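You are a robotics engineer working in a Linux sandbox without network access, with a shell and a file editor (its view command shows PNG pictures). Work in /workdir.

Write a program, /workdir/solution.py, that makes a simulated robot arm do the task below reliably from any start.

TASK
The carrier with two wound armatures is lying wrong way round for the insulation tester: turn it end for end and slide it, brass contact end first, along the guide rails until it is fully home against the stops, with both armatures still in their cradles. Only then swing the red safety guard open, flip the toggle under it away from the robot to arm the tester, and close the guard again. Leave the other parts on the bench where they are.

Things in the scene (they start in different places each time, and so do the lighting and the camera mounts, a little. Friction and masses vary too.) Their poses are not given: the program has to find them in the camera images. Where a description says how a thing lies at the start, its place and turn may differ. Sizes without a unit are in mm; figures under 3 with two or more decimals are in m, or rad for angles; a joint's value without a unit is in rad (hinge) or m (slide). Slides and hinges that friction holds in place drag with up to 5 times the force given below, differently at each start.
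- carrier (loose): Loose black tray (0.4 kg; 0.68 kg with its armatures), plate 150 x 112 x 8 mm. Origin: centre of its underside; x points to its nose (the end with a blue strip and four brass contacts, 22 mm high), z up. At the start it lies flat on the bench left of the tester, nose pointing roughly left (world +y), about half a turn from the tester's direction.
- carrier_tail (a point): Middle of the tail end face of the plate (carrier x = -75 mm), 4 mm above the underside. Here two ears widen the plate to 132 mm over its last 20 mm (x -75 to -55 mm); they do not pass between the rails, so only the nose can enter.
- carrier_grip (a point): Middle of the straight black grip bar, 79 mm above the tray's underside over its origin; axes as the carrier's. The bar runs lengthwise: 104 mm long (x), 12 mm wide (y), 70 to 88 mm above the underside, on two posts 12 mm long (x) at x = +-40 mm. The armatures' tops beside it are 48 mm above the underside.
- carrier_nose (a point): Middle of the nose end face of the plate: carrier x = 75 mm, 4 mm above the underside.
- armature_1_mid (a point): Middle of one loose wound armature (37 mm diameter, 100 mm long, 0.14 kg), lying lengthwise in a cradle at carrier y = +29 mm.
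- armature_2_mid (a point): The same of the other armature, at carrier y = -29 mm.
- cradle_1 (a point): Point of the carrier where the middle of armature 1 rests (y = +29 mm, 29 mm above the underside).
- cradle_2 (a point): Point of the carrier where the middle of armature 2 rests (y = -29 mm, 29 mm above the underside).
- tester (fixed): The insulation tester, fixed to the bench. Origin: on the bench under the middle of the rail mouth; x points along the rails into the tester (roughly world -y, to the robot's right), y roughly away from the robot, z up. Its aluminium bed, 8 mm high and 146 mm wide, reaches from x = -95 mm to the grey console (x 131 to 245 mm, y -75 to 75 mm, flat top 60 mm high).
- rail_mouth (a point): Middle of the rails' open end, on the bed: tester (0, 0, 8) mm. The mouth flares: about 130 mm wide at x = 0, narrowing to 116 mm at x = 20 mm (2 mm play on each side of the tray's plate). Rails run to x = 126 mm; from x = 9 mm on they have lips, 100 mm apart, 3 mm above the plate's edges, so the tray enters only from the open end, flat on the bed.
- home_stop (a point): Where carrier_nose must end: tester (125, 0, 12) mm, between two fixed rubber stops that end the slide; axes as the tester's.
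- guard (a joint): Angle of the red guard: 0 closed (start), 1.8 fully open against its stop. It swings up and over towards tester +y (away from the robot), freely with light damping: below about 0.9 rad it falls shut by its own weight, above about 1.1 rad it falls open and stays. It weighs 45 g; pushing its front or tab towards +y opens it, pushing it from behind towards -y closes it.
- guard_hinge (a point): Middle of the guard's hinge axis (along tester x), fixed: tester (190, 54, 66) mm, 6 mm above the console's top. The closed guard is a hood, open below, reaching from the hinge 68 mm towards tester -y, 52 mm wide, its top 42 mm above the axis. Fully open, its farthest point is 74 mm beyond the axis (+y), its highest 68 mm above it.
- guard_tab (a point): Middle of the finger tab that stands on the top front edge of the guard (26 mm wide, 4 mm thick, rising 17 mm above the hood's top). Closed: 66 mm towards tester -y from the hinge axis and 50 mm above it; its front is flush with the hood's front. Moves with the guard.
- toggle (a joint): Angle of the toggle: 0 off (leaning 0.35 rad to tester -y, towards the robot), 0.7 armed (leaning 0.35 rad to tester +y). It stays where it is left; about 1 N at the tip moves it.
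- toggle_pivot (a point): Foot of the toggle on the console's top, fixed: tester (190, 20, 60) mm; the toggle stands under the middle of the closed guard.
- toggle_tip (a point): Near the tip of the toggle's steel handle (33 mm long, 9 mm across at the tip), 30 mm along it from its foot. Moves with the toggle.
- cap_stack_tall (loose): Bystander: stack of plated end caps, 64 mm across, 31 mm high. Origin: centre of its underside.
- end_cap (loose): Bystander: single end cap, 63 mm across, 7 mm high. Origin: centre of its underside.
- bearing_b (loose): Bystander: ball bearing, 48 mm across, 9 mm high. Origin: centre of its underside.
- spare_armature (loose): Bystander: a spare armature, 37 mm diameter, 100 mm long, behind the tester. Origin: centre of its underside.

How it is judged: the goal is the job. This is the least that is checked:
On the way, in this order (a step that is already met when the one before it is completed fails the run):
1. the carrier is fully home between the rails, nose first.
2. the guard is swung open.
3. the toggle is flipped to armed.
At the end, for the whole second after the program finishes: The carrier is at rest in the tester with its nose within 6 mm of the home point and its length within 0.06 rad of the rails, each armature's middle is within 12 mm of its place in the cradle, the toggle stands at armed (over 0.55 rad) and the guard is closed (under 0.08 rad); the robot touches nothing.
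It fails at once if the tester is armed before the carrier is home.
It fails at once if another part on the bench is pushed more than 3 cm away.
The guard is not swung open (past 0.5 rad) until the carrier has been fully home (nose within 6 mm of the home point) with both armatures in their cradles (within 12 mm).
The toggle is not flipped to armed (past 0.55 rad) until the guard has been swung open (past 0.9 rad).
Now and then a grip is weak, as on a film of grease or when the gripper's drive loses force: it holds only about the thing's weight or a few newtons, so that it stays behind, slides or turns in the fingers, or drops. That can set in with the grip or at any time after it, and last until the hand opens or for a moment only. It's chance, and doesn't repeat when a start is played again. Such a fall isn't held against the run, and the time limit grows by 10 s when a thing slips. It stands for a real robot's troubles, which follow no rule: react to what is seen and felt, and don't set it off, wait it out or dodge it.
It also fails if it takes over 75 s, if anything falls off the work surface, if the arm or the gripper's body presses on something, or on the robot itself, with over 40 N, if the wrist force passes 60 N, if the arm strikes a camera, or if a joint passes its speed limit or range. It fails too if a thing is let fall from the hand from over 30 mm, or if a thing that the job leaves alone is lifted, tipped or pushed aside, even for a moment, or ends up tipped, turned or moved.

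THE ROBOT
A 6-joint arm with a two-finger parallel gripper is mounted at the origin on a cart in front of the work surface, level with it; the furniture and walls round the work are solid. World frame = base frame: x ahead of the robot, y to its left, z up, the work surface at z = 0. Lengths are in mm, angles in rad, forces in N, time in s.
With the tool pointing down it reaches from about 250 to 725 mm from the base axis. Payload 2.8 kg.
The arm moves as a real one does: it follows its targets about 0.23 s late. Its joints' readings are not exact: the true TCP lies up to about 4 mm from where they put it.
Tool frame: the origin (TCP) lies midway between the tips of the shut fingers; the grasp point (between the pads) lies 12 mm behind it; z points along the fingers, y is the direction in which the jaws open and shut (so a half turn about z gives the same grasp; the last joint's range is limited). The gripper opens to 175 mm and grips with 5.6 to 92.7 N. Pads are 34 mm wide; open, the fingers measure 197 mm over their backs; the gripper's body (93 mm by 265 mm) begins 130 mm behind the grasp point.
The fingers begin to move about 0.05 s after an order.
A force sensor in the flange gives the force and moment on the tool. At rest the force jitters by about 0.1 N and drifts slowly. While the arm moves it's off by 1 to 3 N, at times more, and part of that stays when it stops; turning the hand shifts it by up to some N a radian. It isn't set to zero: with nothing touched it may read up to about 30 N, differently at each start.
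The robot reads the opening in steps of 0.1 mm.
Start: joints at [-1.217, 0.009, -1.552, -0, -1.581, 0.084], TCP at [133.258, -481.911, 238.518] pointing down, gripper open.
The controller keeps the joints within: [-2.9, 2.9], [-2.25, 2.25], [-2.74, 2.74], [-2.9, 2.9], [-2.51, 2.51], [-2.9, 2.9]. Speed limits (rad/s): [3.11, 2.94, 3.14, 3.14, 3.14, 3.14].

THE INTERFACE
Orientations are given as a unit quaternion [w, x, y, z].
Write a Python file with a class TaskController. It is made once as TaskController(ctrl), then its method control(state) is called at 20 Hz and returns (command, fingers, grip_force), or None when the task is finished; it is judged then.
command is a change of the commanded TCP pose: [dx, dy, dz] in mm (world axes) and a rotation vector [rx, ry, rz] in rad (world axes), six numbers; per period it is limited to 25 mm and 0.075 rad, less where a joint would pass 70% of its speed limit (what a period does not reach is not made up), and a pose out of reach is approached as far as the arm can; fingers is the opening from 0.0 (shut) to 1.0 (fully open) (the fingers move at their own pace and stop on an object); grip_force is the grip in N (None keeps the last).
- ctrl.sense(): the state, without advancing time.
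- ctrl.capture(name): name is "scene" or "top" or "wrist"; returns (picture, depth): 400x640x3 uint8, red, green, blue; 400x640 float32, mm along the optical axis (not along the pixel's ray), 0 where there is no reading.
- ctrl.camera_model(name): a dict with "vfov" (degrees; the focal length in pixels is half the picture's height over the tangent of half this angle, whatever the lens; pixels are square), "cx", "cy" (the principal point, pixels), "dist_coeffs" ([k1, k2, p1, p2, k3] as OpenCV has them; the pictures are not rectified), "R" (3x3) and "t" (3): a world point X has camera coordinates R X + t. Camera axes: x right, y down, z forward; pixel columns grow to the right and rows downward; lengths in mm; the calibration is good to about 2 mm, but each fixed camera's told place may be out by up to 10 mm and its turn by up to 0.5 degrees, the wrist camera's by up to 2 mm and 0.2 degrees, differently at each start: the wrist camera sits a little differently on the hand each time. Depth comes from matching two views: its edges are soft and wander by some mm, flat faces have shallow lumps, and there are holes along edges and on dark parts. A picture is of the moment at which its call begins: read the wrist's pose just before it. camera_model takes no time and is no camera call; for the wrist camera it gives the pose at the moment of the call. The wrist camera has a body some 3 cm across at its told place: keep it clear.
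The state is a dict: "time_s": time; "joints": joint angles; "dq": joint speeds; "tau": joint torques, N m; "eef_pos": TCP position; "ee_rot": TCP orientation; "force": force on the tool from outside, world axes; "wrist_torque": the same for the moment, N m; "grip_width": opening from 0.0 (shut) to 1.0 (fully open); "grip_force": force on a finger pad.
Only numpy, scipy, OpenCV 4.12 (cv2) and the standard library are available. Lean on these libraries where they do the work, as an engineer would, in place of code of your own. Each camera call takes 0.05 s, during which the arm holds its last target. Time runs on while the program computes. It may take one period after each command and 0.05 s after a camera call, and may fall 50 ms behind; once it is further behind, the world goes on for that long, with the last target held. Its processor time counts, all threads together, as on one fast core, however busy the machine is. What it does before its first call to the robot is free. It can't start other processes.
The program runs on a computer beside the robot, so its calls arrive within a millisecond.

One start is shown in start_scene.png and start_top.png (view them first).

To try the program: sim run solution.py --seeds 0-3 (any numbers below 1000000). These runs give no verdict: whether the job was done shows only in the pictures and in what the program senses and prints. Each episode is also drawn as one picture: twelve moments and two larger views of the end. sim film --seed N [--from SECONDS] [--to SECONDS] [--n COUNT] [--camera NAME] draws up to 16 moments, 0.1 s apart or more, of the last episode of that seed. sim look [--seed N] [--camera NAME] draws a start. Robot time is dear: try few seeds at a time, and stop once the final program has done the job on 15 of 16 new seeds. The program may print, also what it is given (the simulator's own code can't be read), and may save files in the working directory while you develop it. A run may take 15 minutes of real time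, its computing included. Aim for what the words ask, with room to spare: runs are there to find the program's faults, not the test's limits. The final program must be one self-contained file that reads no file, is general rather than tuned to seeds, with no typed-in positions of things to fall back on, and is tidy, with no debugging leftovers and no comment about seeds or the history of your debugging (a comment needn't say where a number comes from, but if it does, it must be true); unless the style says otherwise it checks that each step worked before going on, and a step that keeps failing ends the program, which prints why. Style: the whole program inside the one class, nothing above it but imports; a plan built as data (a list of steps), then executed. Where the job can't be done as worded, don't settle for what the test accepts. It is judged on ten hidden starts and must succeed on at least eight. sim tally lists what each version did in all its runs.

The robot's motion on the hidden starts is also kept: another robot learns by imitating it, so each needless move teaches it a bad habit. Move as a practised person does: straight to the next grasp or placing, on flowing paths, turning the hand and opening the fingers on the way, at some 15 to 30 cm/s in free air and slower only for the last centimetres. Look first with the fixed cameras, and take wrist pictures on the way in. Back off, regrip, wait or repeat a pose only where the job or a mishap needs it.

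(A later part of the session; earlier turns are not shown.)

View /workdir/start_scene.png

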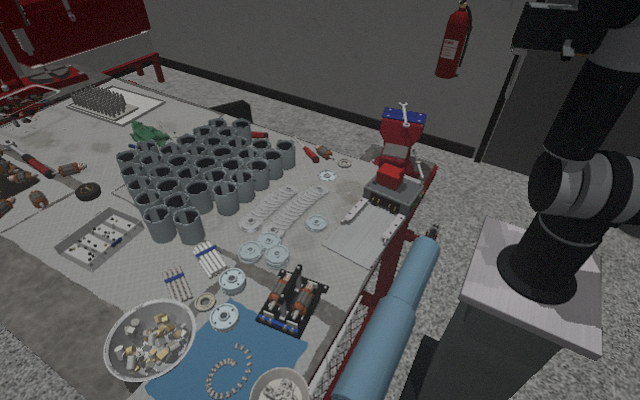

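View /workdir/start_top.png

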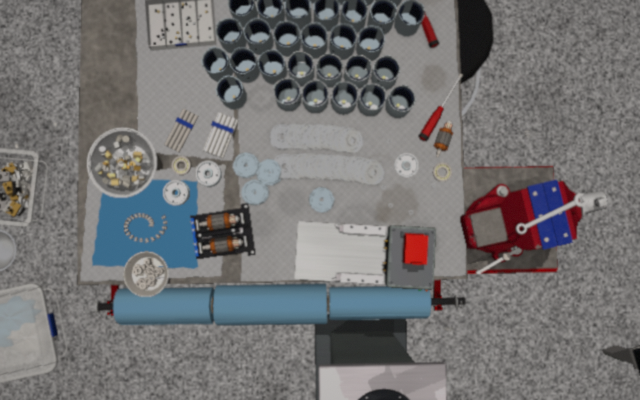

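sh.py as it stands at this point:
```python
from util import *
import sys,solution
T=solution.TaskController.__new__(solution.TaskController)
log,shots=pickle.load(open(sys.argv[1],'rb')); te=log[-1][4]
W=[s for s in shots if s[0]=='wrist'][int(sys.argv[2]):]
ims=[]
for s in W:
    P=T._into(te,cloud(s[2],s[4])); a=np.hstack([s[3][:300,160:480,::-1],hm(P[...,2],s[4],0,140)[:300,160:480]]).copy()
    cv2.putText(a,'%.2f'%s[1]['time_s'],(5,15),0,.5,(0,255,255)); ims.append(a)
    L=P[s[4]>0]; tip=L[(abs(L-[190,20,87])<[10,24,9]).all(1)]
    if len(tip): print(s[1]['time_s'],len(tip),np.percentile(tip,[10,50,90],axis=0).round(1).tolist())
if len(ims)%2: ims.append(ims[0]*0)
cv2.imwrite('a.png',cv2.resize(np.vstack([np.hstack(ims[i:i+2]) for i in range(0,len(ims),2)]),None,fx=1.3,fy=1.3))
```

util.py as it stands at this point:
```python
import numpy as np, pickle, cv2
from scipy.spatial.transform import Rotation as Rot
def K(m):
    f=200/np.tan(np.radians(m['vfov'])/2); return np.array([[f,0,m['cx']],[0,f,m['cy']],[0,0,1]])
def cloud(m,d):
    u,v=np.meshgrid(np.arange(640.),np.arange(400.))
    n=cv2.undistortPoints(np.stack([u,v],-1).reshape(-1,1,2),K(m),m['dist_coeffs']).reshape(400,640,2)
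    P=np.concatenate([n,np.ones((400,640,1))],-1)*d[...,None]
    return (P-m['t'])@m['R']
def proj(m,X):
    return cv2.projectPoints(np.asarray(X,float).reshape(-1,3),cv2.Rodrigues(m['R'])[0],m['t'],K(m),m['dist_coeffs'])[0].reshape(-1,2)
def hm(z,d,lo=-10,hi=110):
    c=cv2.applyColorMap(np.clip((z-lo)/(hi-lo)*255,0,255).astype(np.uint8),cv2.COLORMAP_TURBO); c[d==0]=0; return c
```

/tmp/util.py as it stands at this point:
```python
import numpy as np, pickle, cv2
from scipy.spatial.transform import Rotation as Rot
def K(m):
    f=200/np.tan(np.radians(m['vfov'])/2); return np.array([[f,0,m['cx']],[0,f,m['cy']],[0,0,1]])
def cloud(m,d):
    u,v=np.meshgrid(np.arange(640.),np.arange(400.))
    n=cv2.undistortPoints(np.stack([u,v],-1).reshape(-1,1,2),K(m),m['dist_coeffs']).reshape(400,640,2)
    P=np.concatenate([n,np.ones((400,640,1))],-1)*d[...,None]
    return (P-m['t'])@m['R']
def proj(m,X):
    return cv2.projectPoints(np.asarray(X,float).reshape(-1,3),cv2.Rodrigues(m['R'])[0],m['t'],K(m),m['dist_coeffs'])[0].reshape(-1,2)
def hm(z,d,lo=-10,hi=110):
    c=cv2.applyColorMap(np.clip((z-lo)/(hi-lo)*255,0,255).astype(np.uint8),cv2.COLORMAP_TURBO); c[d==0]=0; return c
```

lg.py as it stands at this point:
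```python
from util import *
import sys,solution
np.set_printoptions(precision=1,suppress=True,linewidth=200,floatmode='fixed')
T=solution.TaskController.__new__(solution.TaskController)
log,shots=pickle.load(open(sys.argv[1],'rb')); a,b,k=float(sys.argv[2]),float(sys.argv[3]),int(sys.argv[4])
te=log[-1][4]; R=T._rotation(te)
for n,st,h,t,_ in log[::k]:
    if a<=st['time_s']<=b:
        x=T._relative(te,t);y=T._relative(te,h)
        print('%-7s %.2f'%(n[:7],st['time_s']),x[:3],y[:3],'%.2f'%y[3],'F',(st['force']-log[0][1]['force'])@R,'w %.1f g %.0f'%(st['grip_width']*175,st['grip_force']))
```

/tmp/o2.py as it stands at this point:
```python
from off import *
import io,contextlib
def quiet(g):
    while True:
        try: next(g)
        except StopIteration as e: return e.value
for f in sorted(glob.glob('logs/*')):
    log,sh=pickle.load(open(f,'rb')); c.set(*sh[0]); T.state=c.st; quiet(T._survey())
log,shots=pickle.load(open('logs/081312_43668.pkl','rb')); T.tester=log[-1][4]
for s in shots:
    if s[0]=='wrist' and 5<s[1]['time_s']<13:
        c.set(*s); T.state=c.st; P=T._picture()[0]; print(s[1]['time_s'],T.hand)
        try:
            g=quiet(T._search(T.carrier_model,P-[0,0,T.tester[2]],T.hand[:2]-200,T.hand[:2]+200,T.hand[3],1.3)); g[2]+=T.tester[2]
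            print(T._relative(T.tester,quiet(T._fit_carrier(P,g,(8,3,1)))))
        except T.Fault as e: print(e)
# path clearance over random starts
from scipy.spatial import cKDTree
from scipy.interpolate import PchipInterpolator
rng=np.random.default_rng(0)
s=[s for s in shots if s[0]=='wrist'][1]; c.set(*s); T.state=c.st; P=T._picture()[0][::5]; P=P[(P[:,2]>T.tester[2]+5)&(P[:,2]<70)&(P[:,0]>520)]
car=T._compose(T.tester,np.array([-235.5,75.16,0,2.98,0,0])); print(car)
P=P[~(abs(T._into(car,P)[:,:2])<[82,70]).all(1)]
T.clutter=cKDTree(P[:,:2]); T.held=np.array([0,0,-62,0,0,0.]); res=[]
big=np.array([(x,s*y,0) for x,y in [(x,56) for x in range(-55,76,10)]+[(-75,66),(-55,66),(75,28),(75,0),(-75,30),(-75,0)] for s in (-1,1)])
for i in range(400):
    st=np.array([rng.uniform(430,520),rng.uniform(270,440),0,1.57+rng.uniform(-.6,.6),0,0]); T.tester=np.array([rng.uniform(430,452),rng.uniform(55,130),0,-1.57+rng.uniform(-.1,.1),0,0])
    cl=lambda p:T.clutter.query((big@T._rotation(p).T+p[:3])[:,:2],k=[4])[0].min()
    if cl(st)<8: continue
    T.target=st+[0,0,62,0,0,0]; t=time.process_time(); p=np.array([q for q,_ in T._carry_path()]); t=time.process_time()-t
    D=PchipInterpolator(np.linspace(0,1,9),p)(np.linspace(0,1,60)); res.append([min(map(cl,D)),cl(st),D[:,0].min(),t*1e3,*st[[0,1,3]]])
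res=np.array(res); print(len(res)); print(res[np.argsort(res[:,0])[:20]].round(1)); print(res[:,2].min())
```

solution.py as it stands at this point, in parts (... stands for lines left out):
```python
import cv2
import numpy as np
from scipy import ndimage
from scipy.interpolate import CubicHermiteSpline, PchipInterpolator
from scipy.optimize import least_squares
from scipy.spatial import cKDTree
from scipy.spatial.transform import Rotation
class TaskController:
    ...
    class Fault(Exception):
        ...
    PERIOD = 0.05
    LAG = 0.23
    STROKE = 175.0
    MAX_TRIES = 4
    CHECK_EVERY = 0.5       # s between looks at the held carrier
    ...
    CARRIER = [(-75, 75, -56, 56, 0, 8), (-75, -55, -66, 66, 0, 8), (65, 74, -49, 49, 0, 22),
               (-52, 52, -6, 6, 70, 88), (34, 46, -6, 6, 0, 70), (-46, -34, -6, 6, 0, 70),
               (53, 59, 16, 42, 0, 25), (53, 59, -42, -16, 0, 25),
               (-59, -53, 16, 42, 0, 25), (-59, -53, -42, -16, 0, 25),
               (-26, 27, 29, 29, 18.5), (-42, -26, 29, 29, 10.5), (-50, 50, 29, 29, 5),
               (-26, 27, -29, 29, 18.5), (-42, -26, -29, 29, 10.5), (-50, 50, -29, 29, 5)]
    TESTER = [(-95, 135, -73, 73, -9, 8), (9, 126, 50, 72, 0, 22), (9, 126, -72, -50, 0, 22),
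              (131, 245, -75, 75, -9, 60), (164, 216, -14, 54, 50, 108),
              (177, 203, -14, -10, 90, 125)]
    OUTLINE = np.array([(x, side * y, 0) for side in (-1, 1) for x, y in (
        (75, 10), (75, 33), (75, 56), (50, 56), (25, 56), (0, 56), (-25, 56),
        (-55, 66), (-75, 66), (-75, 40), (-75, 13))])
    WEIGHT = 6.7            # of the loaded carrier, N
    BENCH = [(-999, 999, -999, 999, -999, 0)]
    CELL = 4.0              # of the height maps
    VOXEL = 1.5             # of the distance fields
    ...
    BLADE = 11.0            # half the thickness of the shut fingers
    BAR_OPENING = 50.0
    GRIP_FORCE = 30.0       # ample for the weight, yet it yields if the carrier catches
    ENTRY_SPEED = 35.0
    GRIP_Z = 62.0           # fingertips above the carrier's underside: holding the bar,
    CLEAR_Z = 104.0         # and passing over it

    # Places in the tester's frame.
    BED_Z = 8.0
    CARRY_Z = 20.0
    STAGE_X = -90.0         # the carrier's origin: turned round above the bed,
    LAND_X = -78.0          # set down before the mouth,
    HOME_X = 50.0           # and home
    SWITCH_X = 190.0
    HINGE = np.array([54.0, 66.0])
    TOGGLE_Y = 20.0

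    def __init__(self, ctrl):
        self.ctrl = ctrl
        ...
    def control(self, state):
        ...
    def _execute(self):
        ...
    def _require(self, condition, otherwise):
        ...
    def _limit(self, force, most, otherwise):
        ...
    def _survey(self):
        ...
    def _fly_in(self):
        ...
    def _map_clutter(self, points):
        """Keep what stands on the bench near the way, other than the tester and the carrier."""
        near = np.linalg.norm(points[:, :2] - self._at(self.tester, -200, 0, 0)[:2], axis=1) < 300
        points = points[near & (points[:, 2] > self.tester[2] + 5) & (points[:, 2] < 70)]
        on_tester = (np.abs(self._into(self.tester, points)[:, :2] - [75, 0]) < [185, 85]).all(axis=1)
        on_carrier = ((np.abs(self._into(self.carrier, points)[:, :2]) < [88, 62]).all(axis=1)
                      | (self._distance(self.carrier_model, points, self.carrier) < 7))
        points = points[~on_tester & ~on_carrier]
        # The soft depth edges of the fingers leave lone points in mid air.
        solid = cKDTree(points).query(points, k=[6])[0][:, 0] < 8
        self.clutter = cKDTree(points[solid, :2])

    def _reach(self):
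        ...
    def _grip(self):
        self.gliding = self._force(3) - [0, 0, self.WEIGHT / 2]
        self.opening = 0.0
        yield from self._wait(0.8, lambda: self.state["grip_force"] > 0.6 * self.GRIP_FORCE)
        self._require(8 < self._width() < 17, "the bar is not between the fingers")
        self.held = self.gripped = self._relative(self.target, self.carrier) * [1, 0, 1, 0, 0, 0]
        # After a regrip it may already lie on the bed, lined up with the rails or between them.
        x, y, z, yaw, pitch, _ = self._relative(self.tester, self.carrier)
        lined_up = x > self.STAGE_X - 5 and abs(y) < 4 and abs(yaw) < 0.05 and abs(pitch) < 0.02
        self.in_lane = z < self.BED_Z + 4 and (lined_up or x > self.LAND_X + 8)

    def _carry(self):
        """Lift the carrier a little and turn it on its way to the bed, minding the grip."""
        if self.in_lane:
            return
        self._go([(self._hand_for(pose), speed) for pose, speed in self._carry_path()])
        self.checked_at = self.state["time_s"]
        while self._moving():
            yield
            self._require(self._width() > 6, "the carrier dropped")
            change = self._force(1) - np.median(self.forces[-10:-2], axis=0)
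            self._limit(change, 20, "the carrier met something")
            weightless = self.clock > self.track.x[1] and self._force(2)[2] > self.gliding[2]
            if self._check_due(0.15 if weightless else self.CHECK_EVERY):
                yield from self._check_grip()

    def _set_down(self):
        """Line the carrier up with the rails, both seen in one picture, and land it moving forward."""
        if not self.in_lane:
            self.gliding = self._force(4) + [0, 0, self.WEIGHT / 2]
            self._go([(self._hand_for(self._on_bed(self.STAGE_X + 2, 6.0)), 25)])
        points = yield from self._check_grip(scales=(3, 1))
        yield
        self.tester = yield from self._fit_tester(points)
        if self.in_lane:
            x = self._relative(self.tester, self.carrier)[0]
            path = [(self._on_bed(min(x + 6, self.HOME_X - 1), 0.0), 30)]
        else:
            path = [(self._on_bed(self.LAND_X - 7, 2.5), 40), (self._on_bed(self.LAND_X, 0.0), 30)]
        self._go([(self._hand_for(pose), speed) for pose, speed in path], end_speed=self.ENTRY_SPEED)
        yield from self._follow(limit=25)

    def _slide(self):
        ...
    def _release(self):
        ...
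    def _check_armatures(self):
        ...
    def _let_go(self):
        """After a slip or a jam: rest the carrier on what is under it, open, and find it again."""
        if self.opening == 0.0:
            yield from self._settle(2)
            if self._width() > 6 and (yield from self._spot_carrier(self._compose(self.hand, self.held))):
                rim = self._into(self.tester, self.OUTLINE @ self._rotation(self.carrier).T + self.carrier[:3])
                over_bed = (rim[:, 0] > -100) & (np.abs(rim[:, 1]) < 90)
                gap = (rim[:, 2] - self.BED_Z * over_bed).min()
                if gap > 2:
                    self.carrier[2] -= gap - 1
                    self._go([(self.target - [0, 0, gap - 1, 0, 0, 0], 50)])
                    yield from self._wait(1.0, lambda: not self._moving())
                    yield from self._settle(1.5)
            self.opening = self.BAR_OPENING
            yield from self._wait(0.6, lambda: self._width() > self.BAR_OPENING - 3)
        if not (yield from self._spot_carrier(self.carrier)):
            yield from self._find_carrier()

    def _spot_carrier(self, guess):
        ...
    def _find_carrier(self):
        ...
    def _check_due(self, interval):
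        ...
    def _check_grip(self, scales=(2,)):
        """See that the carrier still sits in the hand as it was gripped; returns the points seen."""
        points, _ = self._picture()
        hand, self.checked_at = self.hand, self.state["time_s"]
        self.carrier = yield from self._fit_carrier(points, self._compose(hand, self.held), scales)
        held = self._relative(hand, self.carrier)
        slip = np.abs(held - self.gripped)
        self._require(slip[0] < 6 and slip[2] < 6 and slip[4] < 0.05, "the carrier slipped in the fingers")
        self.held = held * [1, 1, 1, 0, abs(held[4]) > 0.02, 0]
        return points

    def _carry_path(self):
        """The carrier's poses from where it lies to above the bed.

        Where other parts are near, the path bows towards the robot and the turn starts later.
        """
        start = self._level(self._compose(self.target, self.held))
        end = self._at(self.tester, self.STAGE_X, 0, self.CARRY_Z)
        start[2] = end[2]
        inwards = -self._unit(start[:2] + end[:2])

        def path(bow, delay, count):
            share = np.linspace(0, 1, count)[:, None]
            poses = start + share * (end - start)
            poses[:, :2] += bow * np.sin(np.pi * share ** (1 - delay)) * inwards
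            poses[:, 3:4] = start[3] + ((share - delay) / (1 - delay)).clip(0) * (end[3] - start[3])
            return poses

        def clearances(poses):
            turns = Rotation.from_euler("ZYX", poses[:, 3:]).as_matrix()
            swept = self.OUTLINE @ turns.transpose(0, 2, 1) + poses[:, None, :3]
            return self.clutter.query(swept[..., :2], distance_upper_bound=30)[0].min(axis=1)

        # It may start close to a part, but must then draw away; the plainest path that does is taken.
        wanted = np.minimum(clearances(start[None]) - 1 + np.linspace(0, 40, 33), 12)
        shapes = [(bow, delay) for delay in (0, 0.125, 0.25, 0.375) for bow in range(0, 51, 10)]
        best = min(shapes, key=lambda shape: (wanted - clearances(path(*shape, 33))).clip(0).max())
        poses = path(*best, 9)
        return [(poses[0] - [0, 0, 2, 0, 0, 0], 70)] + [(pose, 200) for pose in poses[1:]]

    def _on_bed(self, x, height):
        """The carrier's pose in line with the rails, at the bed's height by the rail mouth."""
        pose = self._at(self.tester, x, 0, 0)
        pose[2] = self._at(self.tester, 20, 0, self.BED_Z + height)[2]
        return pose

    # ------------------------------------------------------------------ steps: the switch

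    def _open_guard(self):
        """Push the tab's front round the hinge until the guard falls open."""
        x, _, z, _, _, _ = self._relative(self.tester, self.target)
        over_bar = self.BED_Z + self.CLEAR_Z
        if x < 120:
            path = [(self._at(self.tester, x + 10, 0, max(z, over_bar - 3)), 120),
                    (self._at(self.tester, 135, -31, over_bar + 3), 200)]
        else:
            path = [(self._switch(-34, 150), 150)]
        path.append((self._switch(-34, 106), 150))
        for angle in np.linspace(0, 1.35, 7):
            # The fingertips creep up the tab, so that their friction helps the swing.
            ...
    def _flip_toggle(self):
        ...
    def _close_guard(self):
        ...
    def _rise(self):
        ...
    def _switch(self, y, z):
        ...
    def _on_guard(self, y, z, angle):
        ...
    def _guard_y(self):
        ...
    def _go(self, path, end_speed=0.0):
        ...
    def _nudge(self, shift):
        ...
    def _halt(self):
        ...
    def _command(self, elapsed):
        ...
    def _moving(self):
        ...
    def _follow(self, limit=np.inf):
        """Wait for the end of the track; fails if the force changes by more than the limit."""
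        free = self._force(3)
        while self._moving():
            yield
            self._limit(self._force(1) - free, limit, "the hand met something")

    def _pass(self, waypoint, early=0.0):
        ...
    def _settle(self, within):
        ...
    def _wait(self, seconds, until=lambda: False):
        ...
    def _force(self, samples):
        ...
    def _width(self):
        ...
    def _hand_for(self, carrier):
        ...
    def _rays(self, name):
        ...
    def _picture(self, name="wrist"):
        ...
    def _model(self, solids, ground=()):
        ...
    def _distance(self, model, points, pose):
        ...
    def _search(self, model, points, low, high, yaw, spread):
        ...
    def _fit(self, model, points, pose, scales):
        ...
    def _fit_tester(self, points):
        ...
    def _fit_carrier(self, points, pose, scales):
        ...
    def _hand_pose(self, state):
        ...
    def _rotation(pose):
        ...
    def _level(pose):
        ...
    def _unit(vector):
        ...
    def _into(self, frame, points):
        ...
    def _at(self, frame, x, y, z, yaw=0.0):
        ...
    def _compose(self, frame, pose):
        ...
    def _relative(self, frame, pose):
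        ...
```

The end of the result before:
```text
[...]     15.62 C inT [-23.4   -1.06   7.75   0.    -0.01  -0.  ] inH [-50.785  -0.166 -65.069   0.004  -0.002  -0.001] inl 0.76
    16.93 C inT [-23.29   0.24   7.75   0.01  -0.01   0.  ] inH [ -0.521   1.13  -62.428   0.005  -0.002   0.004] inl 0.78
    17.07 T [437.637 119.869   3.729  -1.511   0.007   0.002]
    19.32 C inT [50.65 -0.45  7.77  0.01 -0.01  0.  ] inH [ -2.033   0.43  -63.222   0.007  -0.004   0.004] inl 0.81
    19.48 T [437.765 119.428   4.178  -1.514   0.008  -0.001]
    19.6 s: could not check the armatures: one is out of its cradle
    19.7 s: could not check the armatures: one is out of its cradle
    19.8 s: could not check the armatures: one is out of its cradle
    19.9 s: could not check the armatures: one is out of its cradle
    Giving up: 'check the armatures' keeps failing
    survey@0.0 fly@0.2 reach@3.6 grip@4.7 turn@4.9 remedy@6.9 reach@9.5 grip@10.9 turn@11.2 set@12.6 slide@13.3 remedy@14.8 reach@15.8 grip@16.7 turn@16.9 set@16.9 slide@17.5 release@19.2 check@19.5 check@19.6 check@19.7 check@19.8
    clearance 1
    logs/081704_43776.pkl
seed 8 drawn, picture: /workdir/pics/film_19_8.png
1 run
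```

```bash
cd /workdir; python3 sh.py logs/081704_43776.pkl -6; cat > v6.py <<'E'
from util import *
import sys
log,shots=pickle.load(open(sys.argv[1],'rb'))
W=[s for s in shots if s[0]=='wrist' and 5<s[1]['time_s']<7]
a=np.hstack([s[3][:300,120:520,::-1] for s in W[:4]])
t=[s for s in shots if s[0]=='top']; b=np.hstack([t[0][3][100:300,130:396,::-1],t[1][3][100:300,130:396,::-1],cv2.absdiff(t[0][3],t[1][3])[100:300,130:396]])
cv2.imwrite('b.png',np.vstack([a,cv2.resize(b,(a.shape[1],400))]))
E
python3 v6.py logs/081704_43776.pkl;  python3 lg.py logs/081704_43776.pkl 4.6 6.2 1
```

View /workdir/a.png

View /workdir/b.png

```text
reach f 4.62 [-237.9   73.0   60.2] [-237.5   72.9   64.2] 2.98 F [-10.8  12.3  -0.2] w 50.1 g 0
grip th 4.67 [-237.9   73.0   60.2] [-237.6   73.0   62.9] 2.98 F [-11.2  12.4   0.3] w 50.1 g 0
grip th 4.72 [-237.9   73.0   60.2] [-237.7   73.1   62.2] 2.98 F [-11.3  11.9  -0.2] w 50.1 g 0
grip th 4.78 [-237.9   73.0   60.2] [-237.8   73.1   61.8] 2.98 F [-11.4  12.5  -0.1] w 44.5 g 0
grip th 4.83 [-237.9   73.0   60.2] [-237.9   73.2   61.5] 2.98 F [-11.3  12.4   0.3] w 34.3 g 0
grip th 4.88 [-237.9   73.0   60.2] [-238.0   73.2   61.3] 2.98 F [-11.2  12.1   0.4] w 22.6 g 0
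turn th 4.92 [-237.9   73.0   60.8] [-238.0   73.8   61.3] 2.98 F [-13.1  14.5   2.5] w 11.9 g 29
turn th 4.97 [-237.9   73.0   62.6] [-238.1   73.7   61.0] 2.98 F [-10.3  15.4   5.0] w 11.9 g 30
turn th 5.03 [-237.9   73.0   65.1] [-238.0   73.6   61.0] 2.98 F [-10.4  14.6   4.4] w 11.9 g 30
turn th 5.08 [-238.0   73.0   68.1] [-238.0   73.7   61.0] 2.98 F [-10.7  14.1   4.1] w 11.9 g 30
turn th 5.12 [-238.0   73.0   71.2] [-238.0   73.7   61.0] 2.98 F [-10.7  14.2   4.3] w 11.9 g 30
turn th 5.17 [-238.0   73.0   74.0] [-238.1   73.6   61.0] 2.98 F [-11.7  16.0   2.6] w 11.9 g 30
turn th 5.22 [-238.0   73.0   76.3] [-237.7   73.1   61.2] 2.98 F [-12.6  14.2  -6.7] w 11.9 g 30
turn th 5.28 [-238.0   73.0   77.6] [-236.5   71.4   61.9] 2.98 F [-11.1  11.2  -8.4] w 11.9 g 30
turn th 5.33 [-234.3   69.3   78.4] [-235.9   70.6   63.6] 2.98 F [-10.4  11.3  -8.5] w 11.9 g 30
turn th 5.38 [-225.8   61.0   79.2] [-236.2   71.0   66.5] 2.98 F [-10.3  11.3  -8.1] w 11.9 g 30
turn th 5.42 [-216.3   51.9   79.7] [-236.8   71.7   69.7] 2.98 F [-11.3  13.0  -6.6] w 11.9 g 30
turn th 5.53 [-205.1   41.7   79.9] [-235.9   70.5   75.7] 2.98 F [-11.3  13.7  -6.2] w 11.9 g 30
turn th 5.58 [-201.1   38.2   79.9] [-233.5   67.3   77.7] 2.98 F [-12.4  14.1  -6.0] w 11.9 g 30
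turn th 5.62 [-197.5   35.1   79.9] [-229.3   62.1   78.8] 2.98 F [-13.8  15.0  -5.9] w 11.9 g 30
turn th 5.67 [-194.6   32.7   79.9] [-223.0   55.6   79.3] 2.97 F [-11.0  11.5  -7.8] w 11.9 g 30
turn th 5.72 [-191.8   30.3   79.9] [-216.5   49.2   80.0] 2.95 F [-10.5  11.7  -7.6] w 11.9 g 30
turn th 5.78 [-188.7   27.9   80.0] [-210.7   43.9   80.7] 2.92 F [-9.9 12.1 -6.5] w 11.9 g 30
turn th 5.83 [-185.1   25.1   80.0] [-205.8   39.6   81.5] 2.87 F [-10.4  12.9  -6.3] w 11.9 g 30
turn th 5.88 [-181.3   22.2   80.0] [-201.8   36.1   82.0] 2.82 F [-10.0  12.1  -6.5] w 11.9 g 30
turn th 5.92 [-177.5   19.4   80.0] [-198.1   33.0   82.1] 2.76 F [-9.4 13.5 -6.6] w 11.9 g 30
turn th 6.03 [-173.8   16.7   80.1] [-190.9   27.1   81.9] 2.63 F [-6.9 13.2 -7.3] w 11.9 g 30
turn th 6.08 [-170.1   14.2   80.1] [-187.8   24.6   81.9] 2.57 F [-7.2 12.8 -7.2] w 11.9 g 30
turn th 6.12 [-166.6   11.9   80.1] [-185.0   22.4   81.8] 2.51 F [-7.3 13.6 -6.4] w 11.9 g 30
turn th 6.17 [-163.1    9.8   80.1] [-182.1   20.3   81.8] 2.45 F [-7.8 14.3 -6.5] w 11.9 g 30
```

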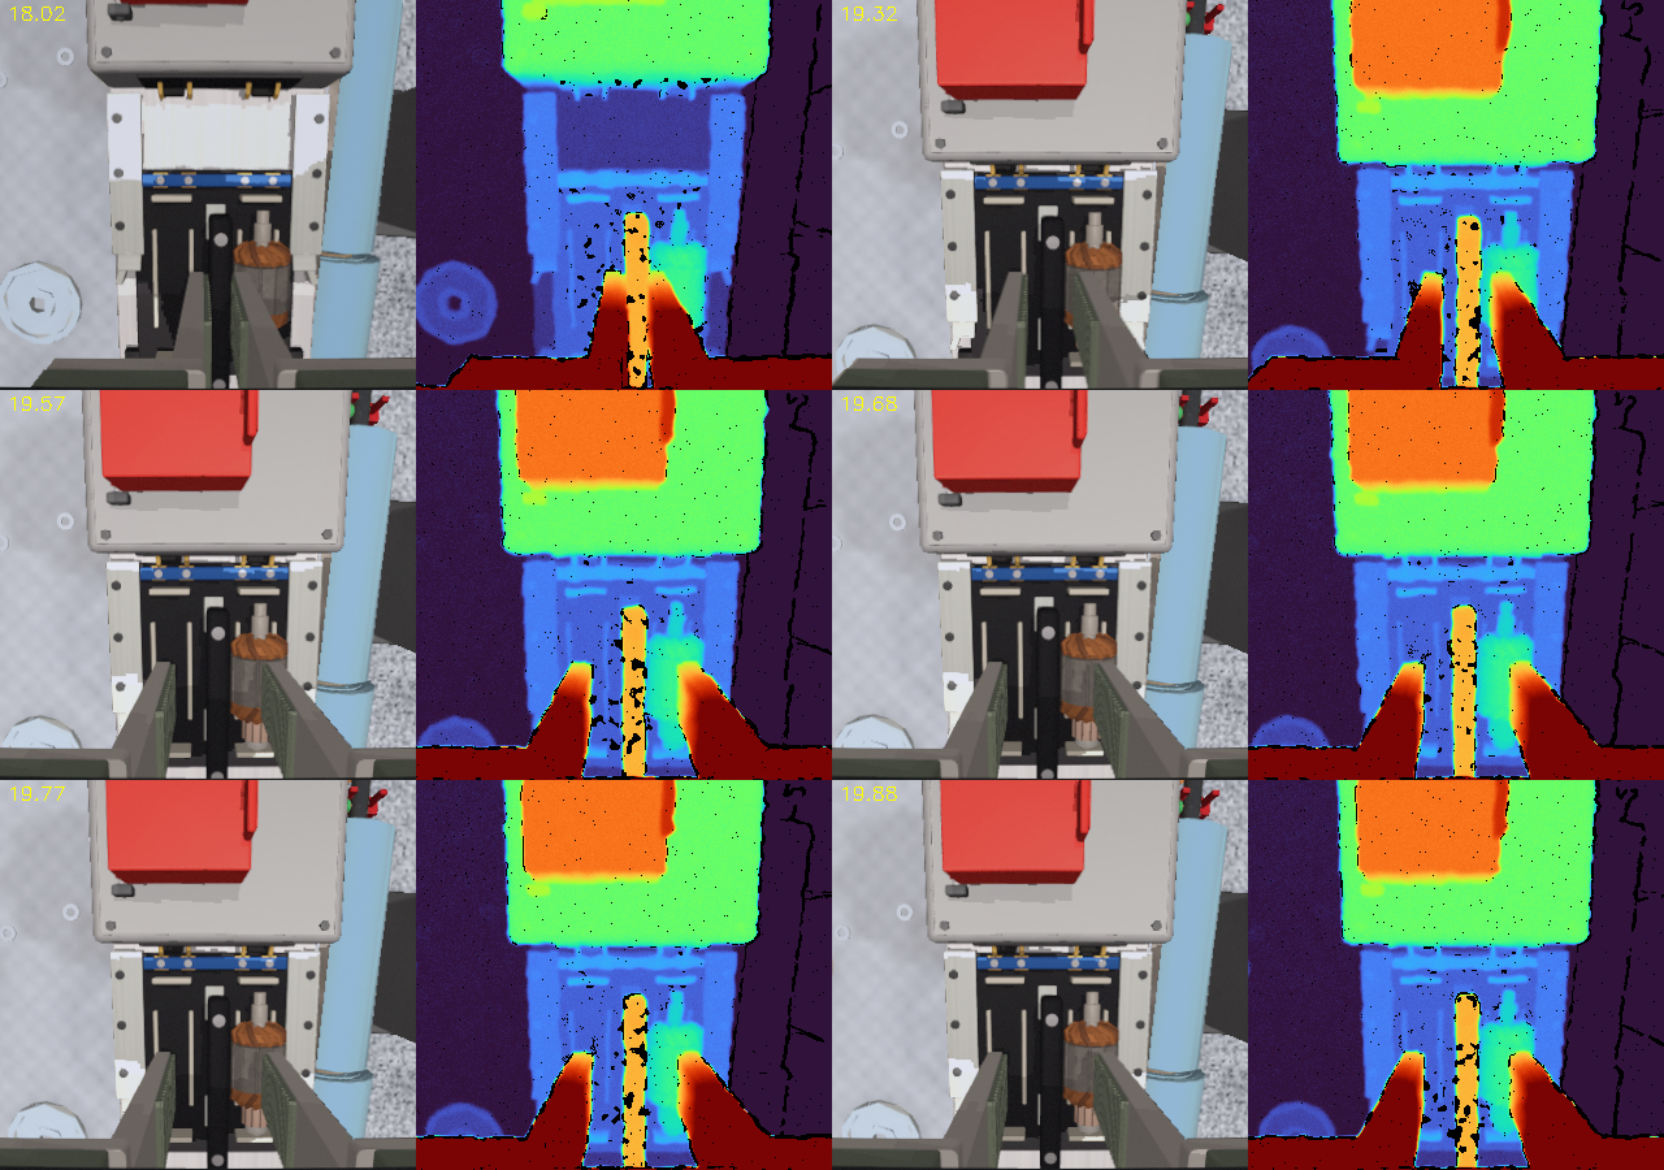

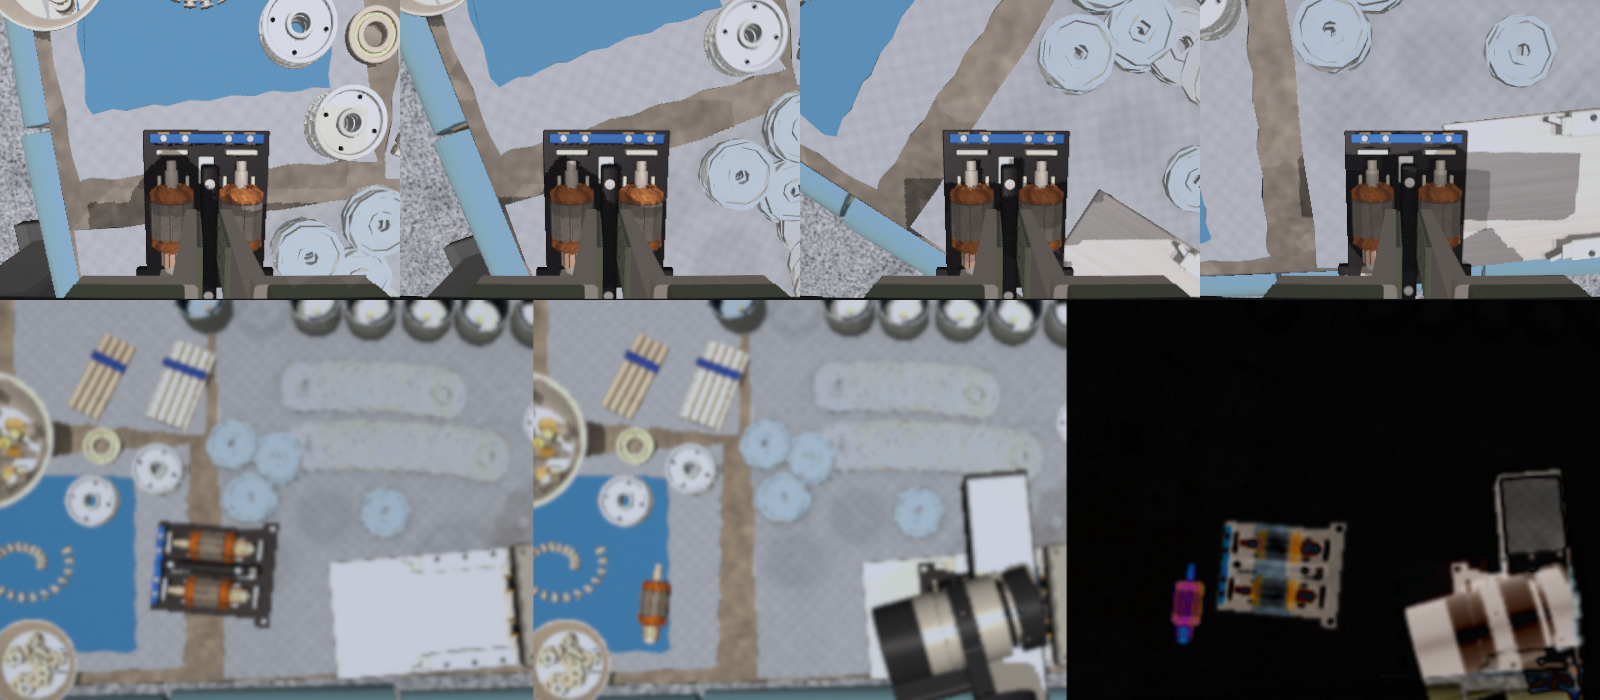

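```bash
cd /workdir; cat > v6.py <<'E'
from util import *
import sys
log,shots=pickle.load(open(sys.argv[1],'rb'))
W=[s for s in shots if s[0]=='wrist' and float(sys.argv[2])<s[1]['time_s']<float(sys.argv[3])][:8]
ims=[cv2.putText(s[3][:300,120:520,::-1].copy(),'%.2f'%s[1]['time_s'],(5,15),0,.5,(0,0,255)) for s in W]
ims+=[ims[0]*0]*(8-len(ims))
cv2.imwrite('b.png',np.vstack([np.hstack(ims[:4]),np.hstack(ims[4:])]))
E
python3 v6.py logs/081704_43776.pkl 6.8 13;  python3 lg.py logs/081704_43776.pkl 6.7 8.4 1;python3 lg.py logs/081704_43776.pkl 10.3 12 1; sim film --seed 8 --from 6.8 --to 8.3 --n 16 --camera wrist
```

View /workdir/b.png

```text
turn th 6.72 [-133.6   -3.6   80.4] [-149.0    0.0   82.0] 1.74 F [-2.1 12.3 -6.3] w 11.9 g 30
turn th 6.78 [-131.0   -4.0   80.4] [-146.3   -1.2   81.9] 1.67 F [-1.4 11.4 -5.9] w 11.9 g 30
turn th 6.83 [-128.4   -4.4   80.4] [-143.6   -2.3   81.9] 1.60 F [-1.2 10.7 -6.5] w 11.9 g 30
turn th 6.88 [-126.1   -4.6   80.4] [-140.8   -3.3   81.9] 1.53 F [ 0.6  9.7 -6.1] w 11.9 g 30
remedy  6.92 [-126.1   -4.6   80.4] [-138.3   -3.9   82.2] 1.46 F [-0.5  9.6  0.2] w 12.6 g 0
remedy  7.03 [-126.1   -4.6   80.4] [-134.2   -4.6   82.7] 1.32 F [-0.1 10.3  0.1] w 13.0 g 4
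remedy  7.08 [-126.1   -4.6   80.4] [-132.2   -4.9   83.0] 1.27 F [-0.7  9.1 -1.5] w 13.0 g 4
remedy  7.12 [-126.1   -4.6   80.4] [-130.8   -5.0   83.1] 1.23 F [-0.3  8.8 -0.2] w 13.2 g 5
remedy  7.17 [-126.1   -4.6   80.4] [-129.9   -5.0   83.3] 1.20 F [-0.2  9.8  1.3] w 13.2 g 5
remedy  7.22 [-126.1   -4.6   80.4] [-129.4   -5.0   83.3] 1.18 F [-0.8  9.4  0.9] w 13.2 g 4
remedy  7.28 [-126.1   -4.6   80.4] [-129.0   -5.0   83.3] 1.17 F [-1.7  8.2  4.1] w 13.2 g 7
remedy  7.33 [-126.1   -4.6   80.4] [-128.9   -4.8   83.3] 1.16 F [-3.9  6.3  8.1] w 13.2 g 8
remedy  7.38 [-126.1   -4.6   80.4] [-128.7   -4.7   83.3] 1.16 F [-4.3  5.9  8.8] w 13.2 g 9
remedy  7.42 [-126.1   -4.6   80.4] [-128.6   -4.6   83.3] 1.15 F [-3.7  6.1  9.0] w 13.2 g 9
remedy  7.47 [-126.1   -4.6   80.4] [-128.6   -4.6   83.3] 1.15 F [-3.9  6.2  9.7] w 13.2 g 9
remedy  7.53 [-126.1   -4.6   80.4] [-128.6   -4.5   83.3] 1.15 F [-3.8  6.3  9.2] w 13.2 g 9
remedy  7.62 [-126.1   -4.6   80.4] [-128.6   -4.5   83.3] 1.15 F [-3.9  6.6  9.1] w 13.2 g 9
remedy  7.67 [-126.1   -4.6   80.4] [-128.5   -4.5   83.3] 1.15 F [-4.1  6.7  9.0] w 13.2 g 9
remedy  7.72 [-126.1   -4.6   80.4] [-128.5   -4.5   83.3] 1.15 F [-4.2  6.4  8.7] w 13.2 g 9
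remedy  7.78 [-126.1   -4.6   80.4] [-128.1   -4.8   82.9] 1.15 F [0.6 8.1 1.1] w 18.7 g 0
remedy  7.83 [-126.1   -4.6   80.4] [-127.6   -5.2   82.4] 1.15 F [0.5 7.6 0.8] w 28.9 g 0
remedy  7.88 [-126.1   -4.6   80.4] [-127.2   -5.4   82.1] 1.15 F [0.9 7.4 0.4] w 40.5 g 0
remedy  7.92 [-126.1   -4.6   80.4] [-126.8   -5.4   82.0] 1.15 F [1.7 7.5 0.4] w 46.6 g 0
remedy  7.97 [-126.2   -4.6   81.5] [-126.7   -5.3   81.9] 1.15 F [1.2 7.4 0.5] w 48.8 g 0
remedy  8.03 [-126.2   -4.6   84.5] [-126.6   -5.0   81.9] 1.15 F [1.0 7.5 0.1] w 49.6 g 0
remedy  8.07 [-126.2   -4.6   89.0] [-126.6   -4.9   81.9] 1.14 F [ 0.9  8.0 -0.3] w 49.9 g 0
remedy  8.12 [-126.3   -4.6   94.7] [-126.5   -4.8   81.9] 1.14 F [1.0 7.3 0.3] w 49.9 g 0
remedy  8.18 [-126.3   -4.6  101.2] [-126.4   -4.8   81.9] 1.14 F [ 1.2  7.3 -0.0] w 49.9 g 0
remedy  8.22 [-126.4   -4.6  108.1] [-126.2   -5.2   82.2] 1.14 F [ 1.4  7.6 -0.9] w 49.9 g 0
remedy  8.28 [-126.4   -4.6  115.1] [-125.7   -6.0   84.1] 1.14 F [ 0.9  7.3 -1.8] w 50.1 g 0
remedy  8.32 [-126.5   -4.6  121.8] [-125.5   -6.2   87.9] 1.14 F [ 1.4  7.8 -1.9] w 50.1 g 0
remedy  8.38 [-126.5   -4.7  127.8] [-125.7   -5.9   93.4] 1.14 F [ 1.3  7.2 -1.4] w 50.1 g 0
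reach f 10.32 [-129.6   -5.2   93.0] [-134.6  -10.5  121.7] 1.21 F [0.6 9.1 0.3] w 50.1 g 0
reach f 10.38 [-129.2   -5.2   87.8] [-133.7   -7.8  116.7] 1.21 F [0.3 9.0 0.9] w 50.1 g 0
reach f 10.43 [-128.9   -5.2   82.7] [-132.7   -6.5  111.4] 1.21 F [-0.0  8.3  0.9] w 50.1 g 0
reach f 10.47 [-128.5   -5.2   78.0] [-131.8   -5.8  106.1] 1.21 F [0.4 8.2 0.4] w 50.1 g 0
reach f 10.53 [-128.3   -5.2   73.9] [-131.1   -5.5  100.8] 1.21 F [0.5 7.5 0.5] w 50.1 g 0
reach f 10.57 [-128.1   -5.1   70.5] [-130.4   -5.3   95.6] 1.21 F [1.1 7.7 0.9] w 50.1 g 0
reach f 10.62 [-127.9   -5.1   68.0] [-129.9   -5.2   90.4] 1.21 F [0.6 8.3 1.2] w 50.1 g 0
reach f 10.68 [-127.8   -5.1   66.6] [-129.4   -5.2   85.5] 1.21 F [0.6 7.7 1.1] w 50.1 g 0
reach f 10.72 [-127.8   -5.1   66.3] [-129.0   -5.2   81.0] 1.21 F [1.2 7.9 0.3] w 50.1 g 0
reach f 10.78 [-127.8   -5.1   66.3] [-128.6   -5.3   76.9] 1.21 F [ 0.7  8.5 -0.1] w 50.1 g 0
reach f 10.82 [-127.8   -5.1   66.3] [-128.3   -5.3   73.6] 1.21 F [0.5 7.8 0.1] w 50.1 g 0
reach f 10.88 [-127.8   -5.1   66.3] [-128.0   -5.4   71.2] 1.21 F [0.7 8.4 0.0] w 50.1 g 0
grip th 10.93 [-127.8   -5.1   66.3] [-127.9   -5.4   69.5] 1.21 F [ 0.8  7.5 -0.0] w 50.1 g 0
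grip th 10.97 [-127.8   -5.1   66.3] [-127.9   -5.3   68.6] 1.21 F [0.8 7.5 0.9] w 50.1 g 0
grip th 11.03 [-127.8   -5.1   66.3] [-127.9   -5.1   68.0] 1.21 F [0.6 8.1 0.6] w 44.5 g 0
grip th 11.07 [-127.8   -5.1   66.3] [-127.9   -5.0   67.7] 1.21 F [1.0 7.6 0.8] w 34.3 g 0
grip th 11.12 [-127.8   -5.1   66.3] [-127.9   -5.0   67.5] 1.21 F [0.5 8.2 0.8] w 22.6 g 0
turn th 11.18 [-127.7   -5.1   66.9] [-127.8   -5.0   67.3] 1.21 F [3.5 4.2 3.0] w 11.9 g 28
turn th 11.22 [-127.3   -5.1   68.5] [-127.8   -5.0   67.3] 1.21 F [0.5 5.3 6.1] w 11.9 g 30
turn th 11.28 [-126.8   -5.1   70.7] [-127.8   -5.0   67.3] 1.21 F [0.0 4.8 6.5] w 11.9 g 30
turn th 11.32 [-126.1   -5.1   73.1] [-127.7   -5.0   67.2] 1.21 F [-5.2  2.0 13.3] w 11.9 g 30
turn th 11.38 [-125.3   -5.1   75.5] [-127.5   -4.8   67.1] 1.21 F [-1.2  7.8  3.1] w 11.9 g 30
turn th 11.43 [-124.4   -5.1   77.5] [-127.1   -4.6   67.1] 1.21 F [-2.0  8.5  2.5] w 11.9 g 30
turn th 11.47 [-123.3   -5.0   78.8] [-126.4   -5.0   67.6] 1.22 F [ 0.1  9.1 -4.5] w 11.9 g 30
turn th 11.53 [-121.7   -4.8   79.9] [-125.5   -5.8   68.9] 1.21 F [ 0.2  8.8 -5.0] w 11.9 g 30
turn th 11.57 [-120.0   -4.6   80.4] [-124.6   -6.0   71.0] 1.21 F [ 0.5  8.1 -6.7] w 11.9 g 30
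turn th 11.62 [-118.2   -4.4   80.5] [-123.5   -5.6   73.4] 1.21 F [ 0.8  8.3 -5.6] w 11.9 g 30
turn th 11.68 [-116.5   -4.1   80.5] [-122.7   -4.9   75.8] 1.19 F [ 1.6  8.0 -4.8] w 11.9 g 30
turn th 11.78 [-114.6   -3.9   80.5] [-120.7   -3.6   78.9] 1.11 F [ 1.5  7.3 -4.3] w 11.9 g 30
turn th 11.82 [-112.7   -3.7   80.5] [-119.6   -3.3   79.5] 1.07 F [ 1.7  6.7 -5.1] w 11.9 g 30
turn th 11.88 [-110.8   -3.5   80.5] [-118.5   -3.2   79.9] 1.03 F [ 0.9  6.5 -4.5] w 11.9 g 30
turn th 11.93 [-108.9   -3.2   80.5] [-117.3   -3.0   80.0] 0.98 F [ 1.1  6.1 -5.1] w 11.9 g 30
turn th 11.97 [-107.0   -3.0   80.6] [-115.9   -2.9   80.1] 0.92 F [ 0.8  6.2 -4.9] w 11.9 g 30
picture: /workdir/pics/part_2_8.png
```

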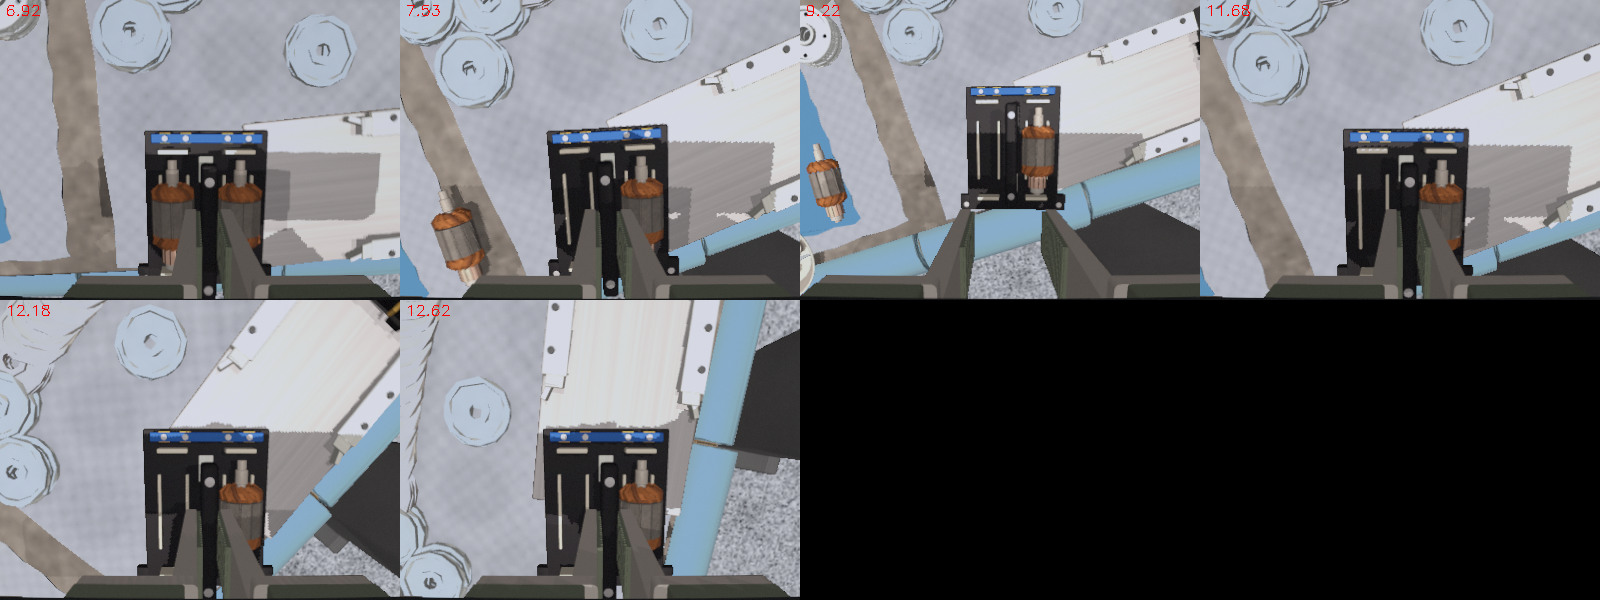

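```bash
cd /workdir; python3 - <<'E'
s=open('solution.py').read()
def rep(a,b):
    global s
    assert s.count(a)==1,a
    s=s.replace(a,b)
def between(a,b,new):
    global s
    i=s.index(a); j=s.index(b,i); s=s[:i]+new+s[j:]
between("    BED_Z = 8.0","    HOME_X",'''    BED_X, BED_Z = -95.0, 8.0
    TURN_X, TURN_Z = -209.0, 7.0        # the carrier's origin: turning before the bed,
    CROSS_X, CROSS_Z = -100.0, 15.0     # carried on to it,
    LAND_X = -78.0                      # set down before the mouth,
''')
rep("    HOME_X = 50.0           # and home","    HOME_X = 50.0                       # and home")
between("    def _carry_path","    def _on_bed",'''    def _carry_path(self):
        """The carrier's poses from where it lies to above the bed.

        The cradles are shallow, so a fall must be short and never sideways across the bed's
        edge: the carrier turns just above the bench and crosses the edge nose first.
        """
        start = self._level(self._compose(self.target, self.held))
        x, _, z, yaw, _, _ = self._relative(self.tester, start)
        height = self.TURN_Z if z < 3 and abs(yaw) > 0.5 else self.CROSS_Z
        start[2] += height - z
        path = [(start, 50)]
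        if abs(yaw) > 0.5:
            turn = self._turn_path(start)
            turn[-1, 2] += self.CROSS_Z - height
            path += [(pose, 200) for pose in turn[1:]]
        if abs(yaw) > 0.5 or x < -170:
            path.append((self._on_bed(-150, self.CROSS_Z - self.BED_Z), 170))
        return path + [(self._on_bed(max(self.CROSS_X, x), self.CROSS_Z - self.BED_Z), 130)]

    def _turn_path(self, start):
        """The plainest way of turning the carrier, all but the last of it, that keeps clear of things."""
        def path(aside, reach, delay, count):
            end = self._at(self.tester, self.TURN_X, -aside, 0, yaw=0.35)
            share = np.linspace(0, 1, count)
            poses = np.tile(start, (count, 1))
            poses[:, :2] += np.outer((share / reach).clip(0, 1), end[:2] - start[:2])
            poses[:, 3] += ((share - delay) / (1 - delay)).clip(0) * (end[3] - start[3])
            return poses

        def clearances(poses):
            turns = Rotation.from_euler("ZYX", poses[:, 3:]).as_matrix()
            swept = self.OUTLINE @ turns.transpose(0, 2, 1) + poses[:, None, :3]
            return self.clutter.query(swept[..., :2], distance_upper_bound=30)[0].min(axis=1)

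        # It may start close to a part, but must then draw away. Its middle stays well over the
        # bench, whose edge runs beside the tester.
        wanted = np.minimum(clearances(start[None]) - 1 + np.linspace(0, 40, 33), 11)
        shapes = [(aside, reach, delay) for delay in (0, 0.125, 0.25) for reach in (1, 0.625, 0.375, 0.25)
                  for aside in (0, 12, 24, 36)
                  if not aside or path(aside, 1, 0, 2)[-1, 0] > self.tester[0] - 30]
        best = min(shapes, key=lambda shape: (wanted - clearances(path(*shape, 33))).clip(0).max())
        return path(*best, 9)

''')
rep("        self.clutter = cKDTree(points[solid, :2])\n","""        bed_edge = [self._at(self.tester, self.BED_X, y, 0)[:2] for y in range(-72, 73, 4)]
        self.clutter = cKDTree(np.vstack([points[solid, :2], bed_edge]))
""")
rep('"""Keep what stands on the bench near the way, other than the tester and the carrier."""','"""Map what the turning carrier must keep clear of: the other parts and the bed\'s edge."""')
rep("self._relative(self.target, self.carrier) * [1, 0, 1, 0, 0, 0]","self._relative(self.hand, self.carrier) * [1, 0, 1, 0, 0, 0]")
rep("x > self.STAGE_X - 5 and","x > self.BED_X and")
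rep("rim[:, 0] > -100","rim[:, 0] > self.BED_X - 5")
rep("slip[2] < 6","slip[2] < 4.5")
rep('''        while self._moving():
            yield
            self._require(self._width() > 6, "the carrier dropped")''','''        while self.clock < self.track.x[-1] - 0.1:
            yield
            self._require(self._width() > 6, "the carrier dropped")''')
rep('''            self._go([(self._hand_for(self._on_bed(self.STAGE_X + 2, 6.0)), 25)])
''','''            self._go([(self._hand_for(self._on_bed(self.LAND_X - 9, 5.0)), 40)])
''')
rep("path = [(self._on_bed(self.LAND_X - 7, 2.5), 40)","path = [(self._on_bed(self.LAND_X - 5, 2.0), 40)")
rep('''"""Lift the carrier a little and turn it on its way to the bed, minding the grip."""''','''"""Lift the carrier a little, turn it and bring it over the bed, minding the grip."""''')
open('solution.py','w').write(s)
E
cp solution.py /tmp/solution.py; cd /tmp; python3 - <<'E'
s=open('o2.py').read()
s=s.replace("T.clutter=cKDTree(P[:,:2]);","")
s=s.replace("    if cl(st)<8","    T.clutter=cKDTree(np.vstack([P[:,:2],[T._at(T.tester,-95,y,0)[:2] for y in range(-72,73,4)]]))\n    if T._relative(T.tester,st)[0]>-170 or cl(st)<8")
s=s.replace("p=np.array([q for q,_ in T._carry_path()])","p=T._turn_path(st)")
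open('o2.py','w').write(s)
E
OMP_NUM_THREADS=1 python3 o2.py | tail -33
```

```text
257
[[  1.1   8.4 431.4  13.9 518.5 412.3   1.9]
 [  2.5  15.2 412.5  19.  493.8 404.2   1.9]
 [  2.6  18.2 423.3  18.6 515.7 437.4   1.7]
 [  3.9  24.3 416.3  17.2 507.7 431.    1.7]
 [  4.3  11.8 411.3  13.7 494.  413.5   1.8]
 [  6.3   8.4 415.8  10.1 488.6 304.3   1.4]
 [  8.    8.2 430.3  18.3 481.  274.6   1.3]
 [  8.3   8.3 439.8  17.2 492.7 325.8   1.2]
 [  8.3  17.5 419.2  18.4 481.6 401.6   2. ]
 [  8.8   8.8 418.9  14.4 482.5 343.8   1.7]
 [  8.9  32.2 430.1  13.2 477.9 408.3   2.2]
 [  8.9   8.9 422.8  17.9 494.6 337.7   1.6]
 [  9.    9.  449.   14.  495.2 281.6   2.1]
 [  9.2  25.4 439.6  18.5 483.5 361.7   1. ]
 [  9.3   9.3 407.4  20.4 518.5 433.5   1. ]
 [  9.5  14.2 426.    9.5 498.7 433.4   2. ]
 [  9.8   9.8 453.   19.4 461.  343.2   2.1]
 [  9.8   9.8 435.3  20.1 484.6 394.    1.6]
 [  9.8   9.8 419.1  13.9 493.5 388.2   1.5]
 [  9.9   9.9 437.5  14.4 437.5 324.9   2.1]]
407.38161106323577
logs
logs/080419_43861.pkl 33 12 [463. 458. 453. 448. 443. 438. 433. 428. 423.] [1.75 1.38 1.01]
logs/080646_43393.pkl 70 24 [435. 434. 434. 433. 432. 432. 431. 430. 429.] [1.27 0.96 0.65]
logs/080647_44134.pkl 31 24 [450. 447. 443. 439. 436. 432. 428. 424. 421.] [1.4  1.08 0.76]
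logs/080648_44781.pkl 46 15 [446. 445. 445. 444. 444. 443. 443. 442. 442.] [1.64 1.27 0.91]
logs/080651_43589.pkl 48 17 [448. 447. 446. 445. 443. 442. 441. 440. 439.] [1.43 1.09 0.75]
logs/081053_43616.pkl 15 8 [465. 439. 414. 414. 414. 414. 414. 414. 414.] [2.15 2.15 1.67]
logs/081053_44472.pkl 66 11 [434. 437. 439. 442. 445. 447. 450. 453. 455.] [1.17 0.87 0.56]
logs/081055_44272.pkl 34 18 [437. 438. 438. 438. 438. 439. 439. 439. 439.] [1.72 1.35 0.98]
logs/081312_43668.pkl 2 2 [497. 482. 468. 453. 438. 423. 423. 423. 423.] [1.47 1.14 0.81]
logs/081704_43776.pkl 2 2 [497. 480. 463. 446. 429. 412. 412. 412. 412.] [1.46 1.14 0.81]
```

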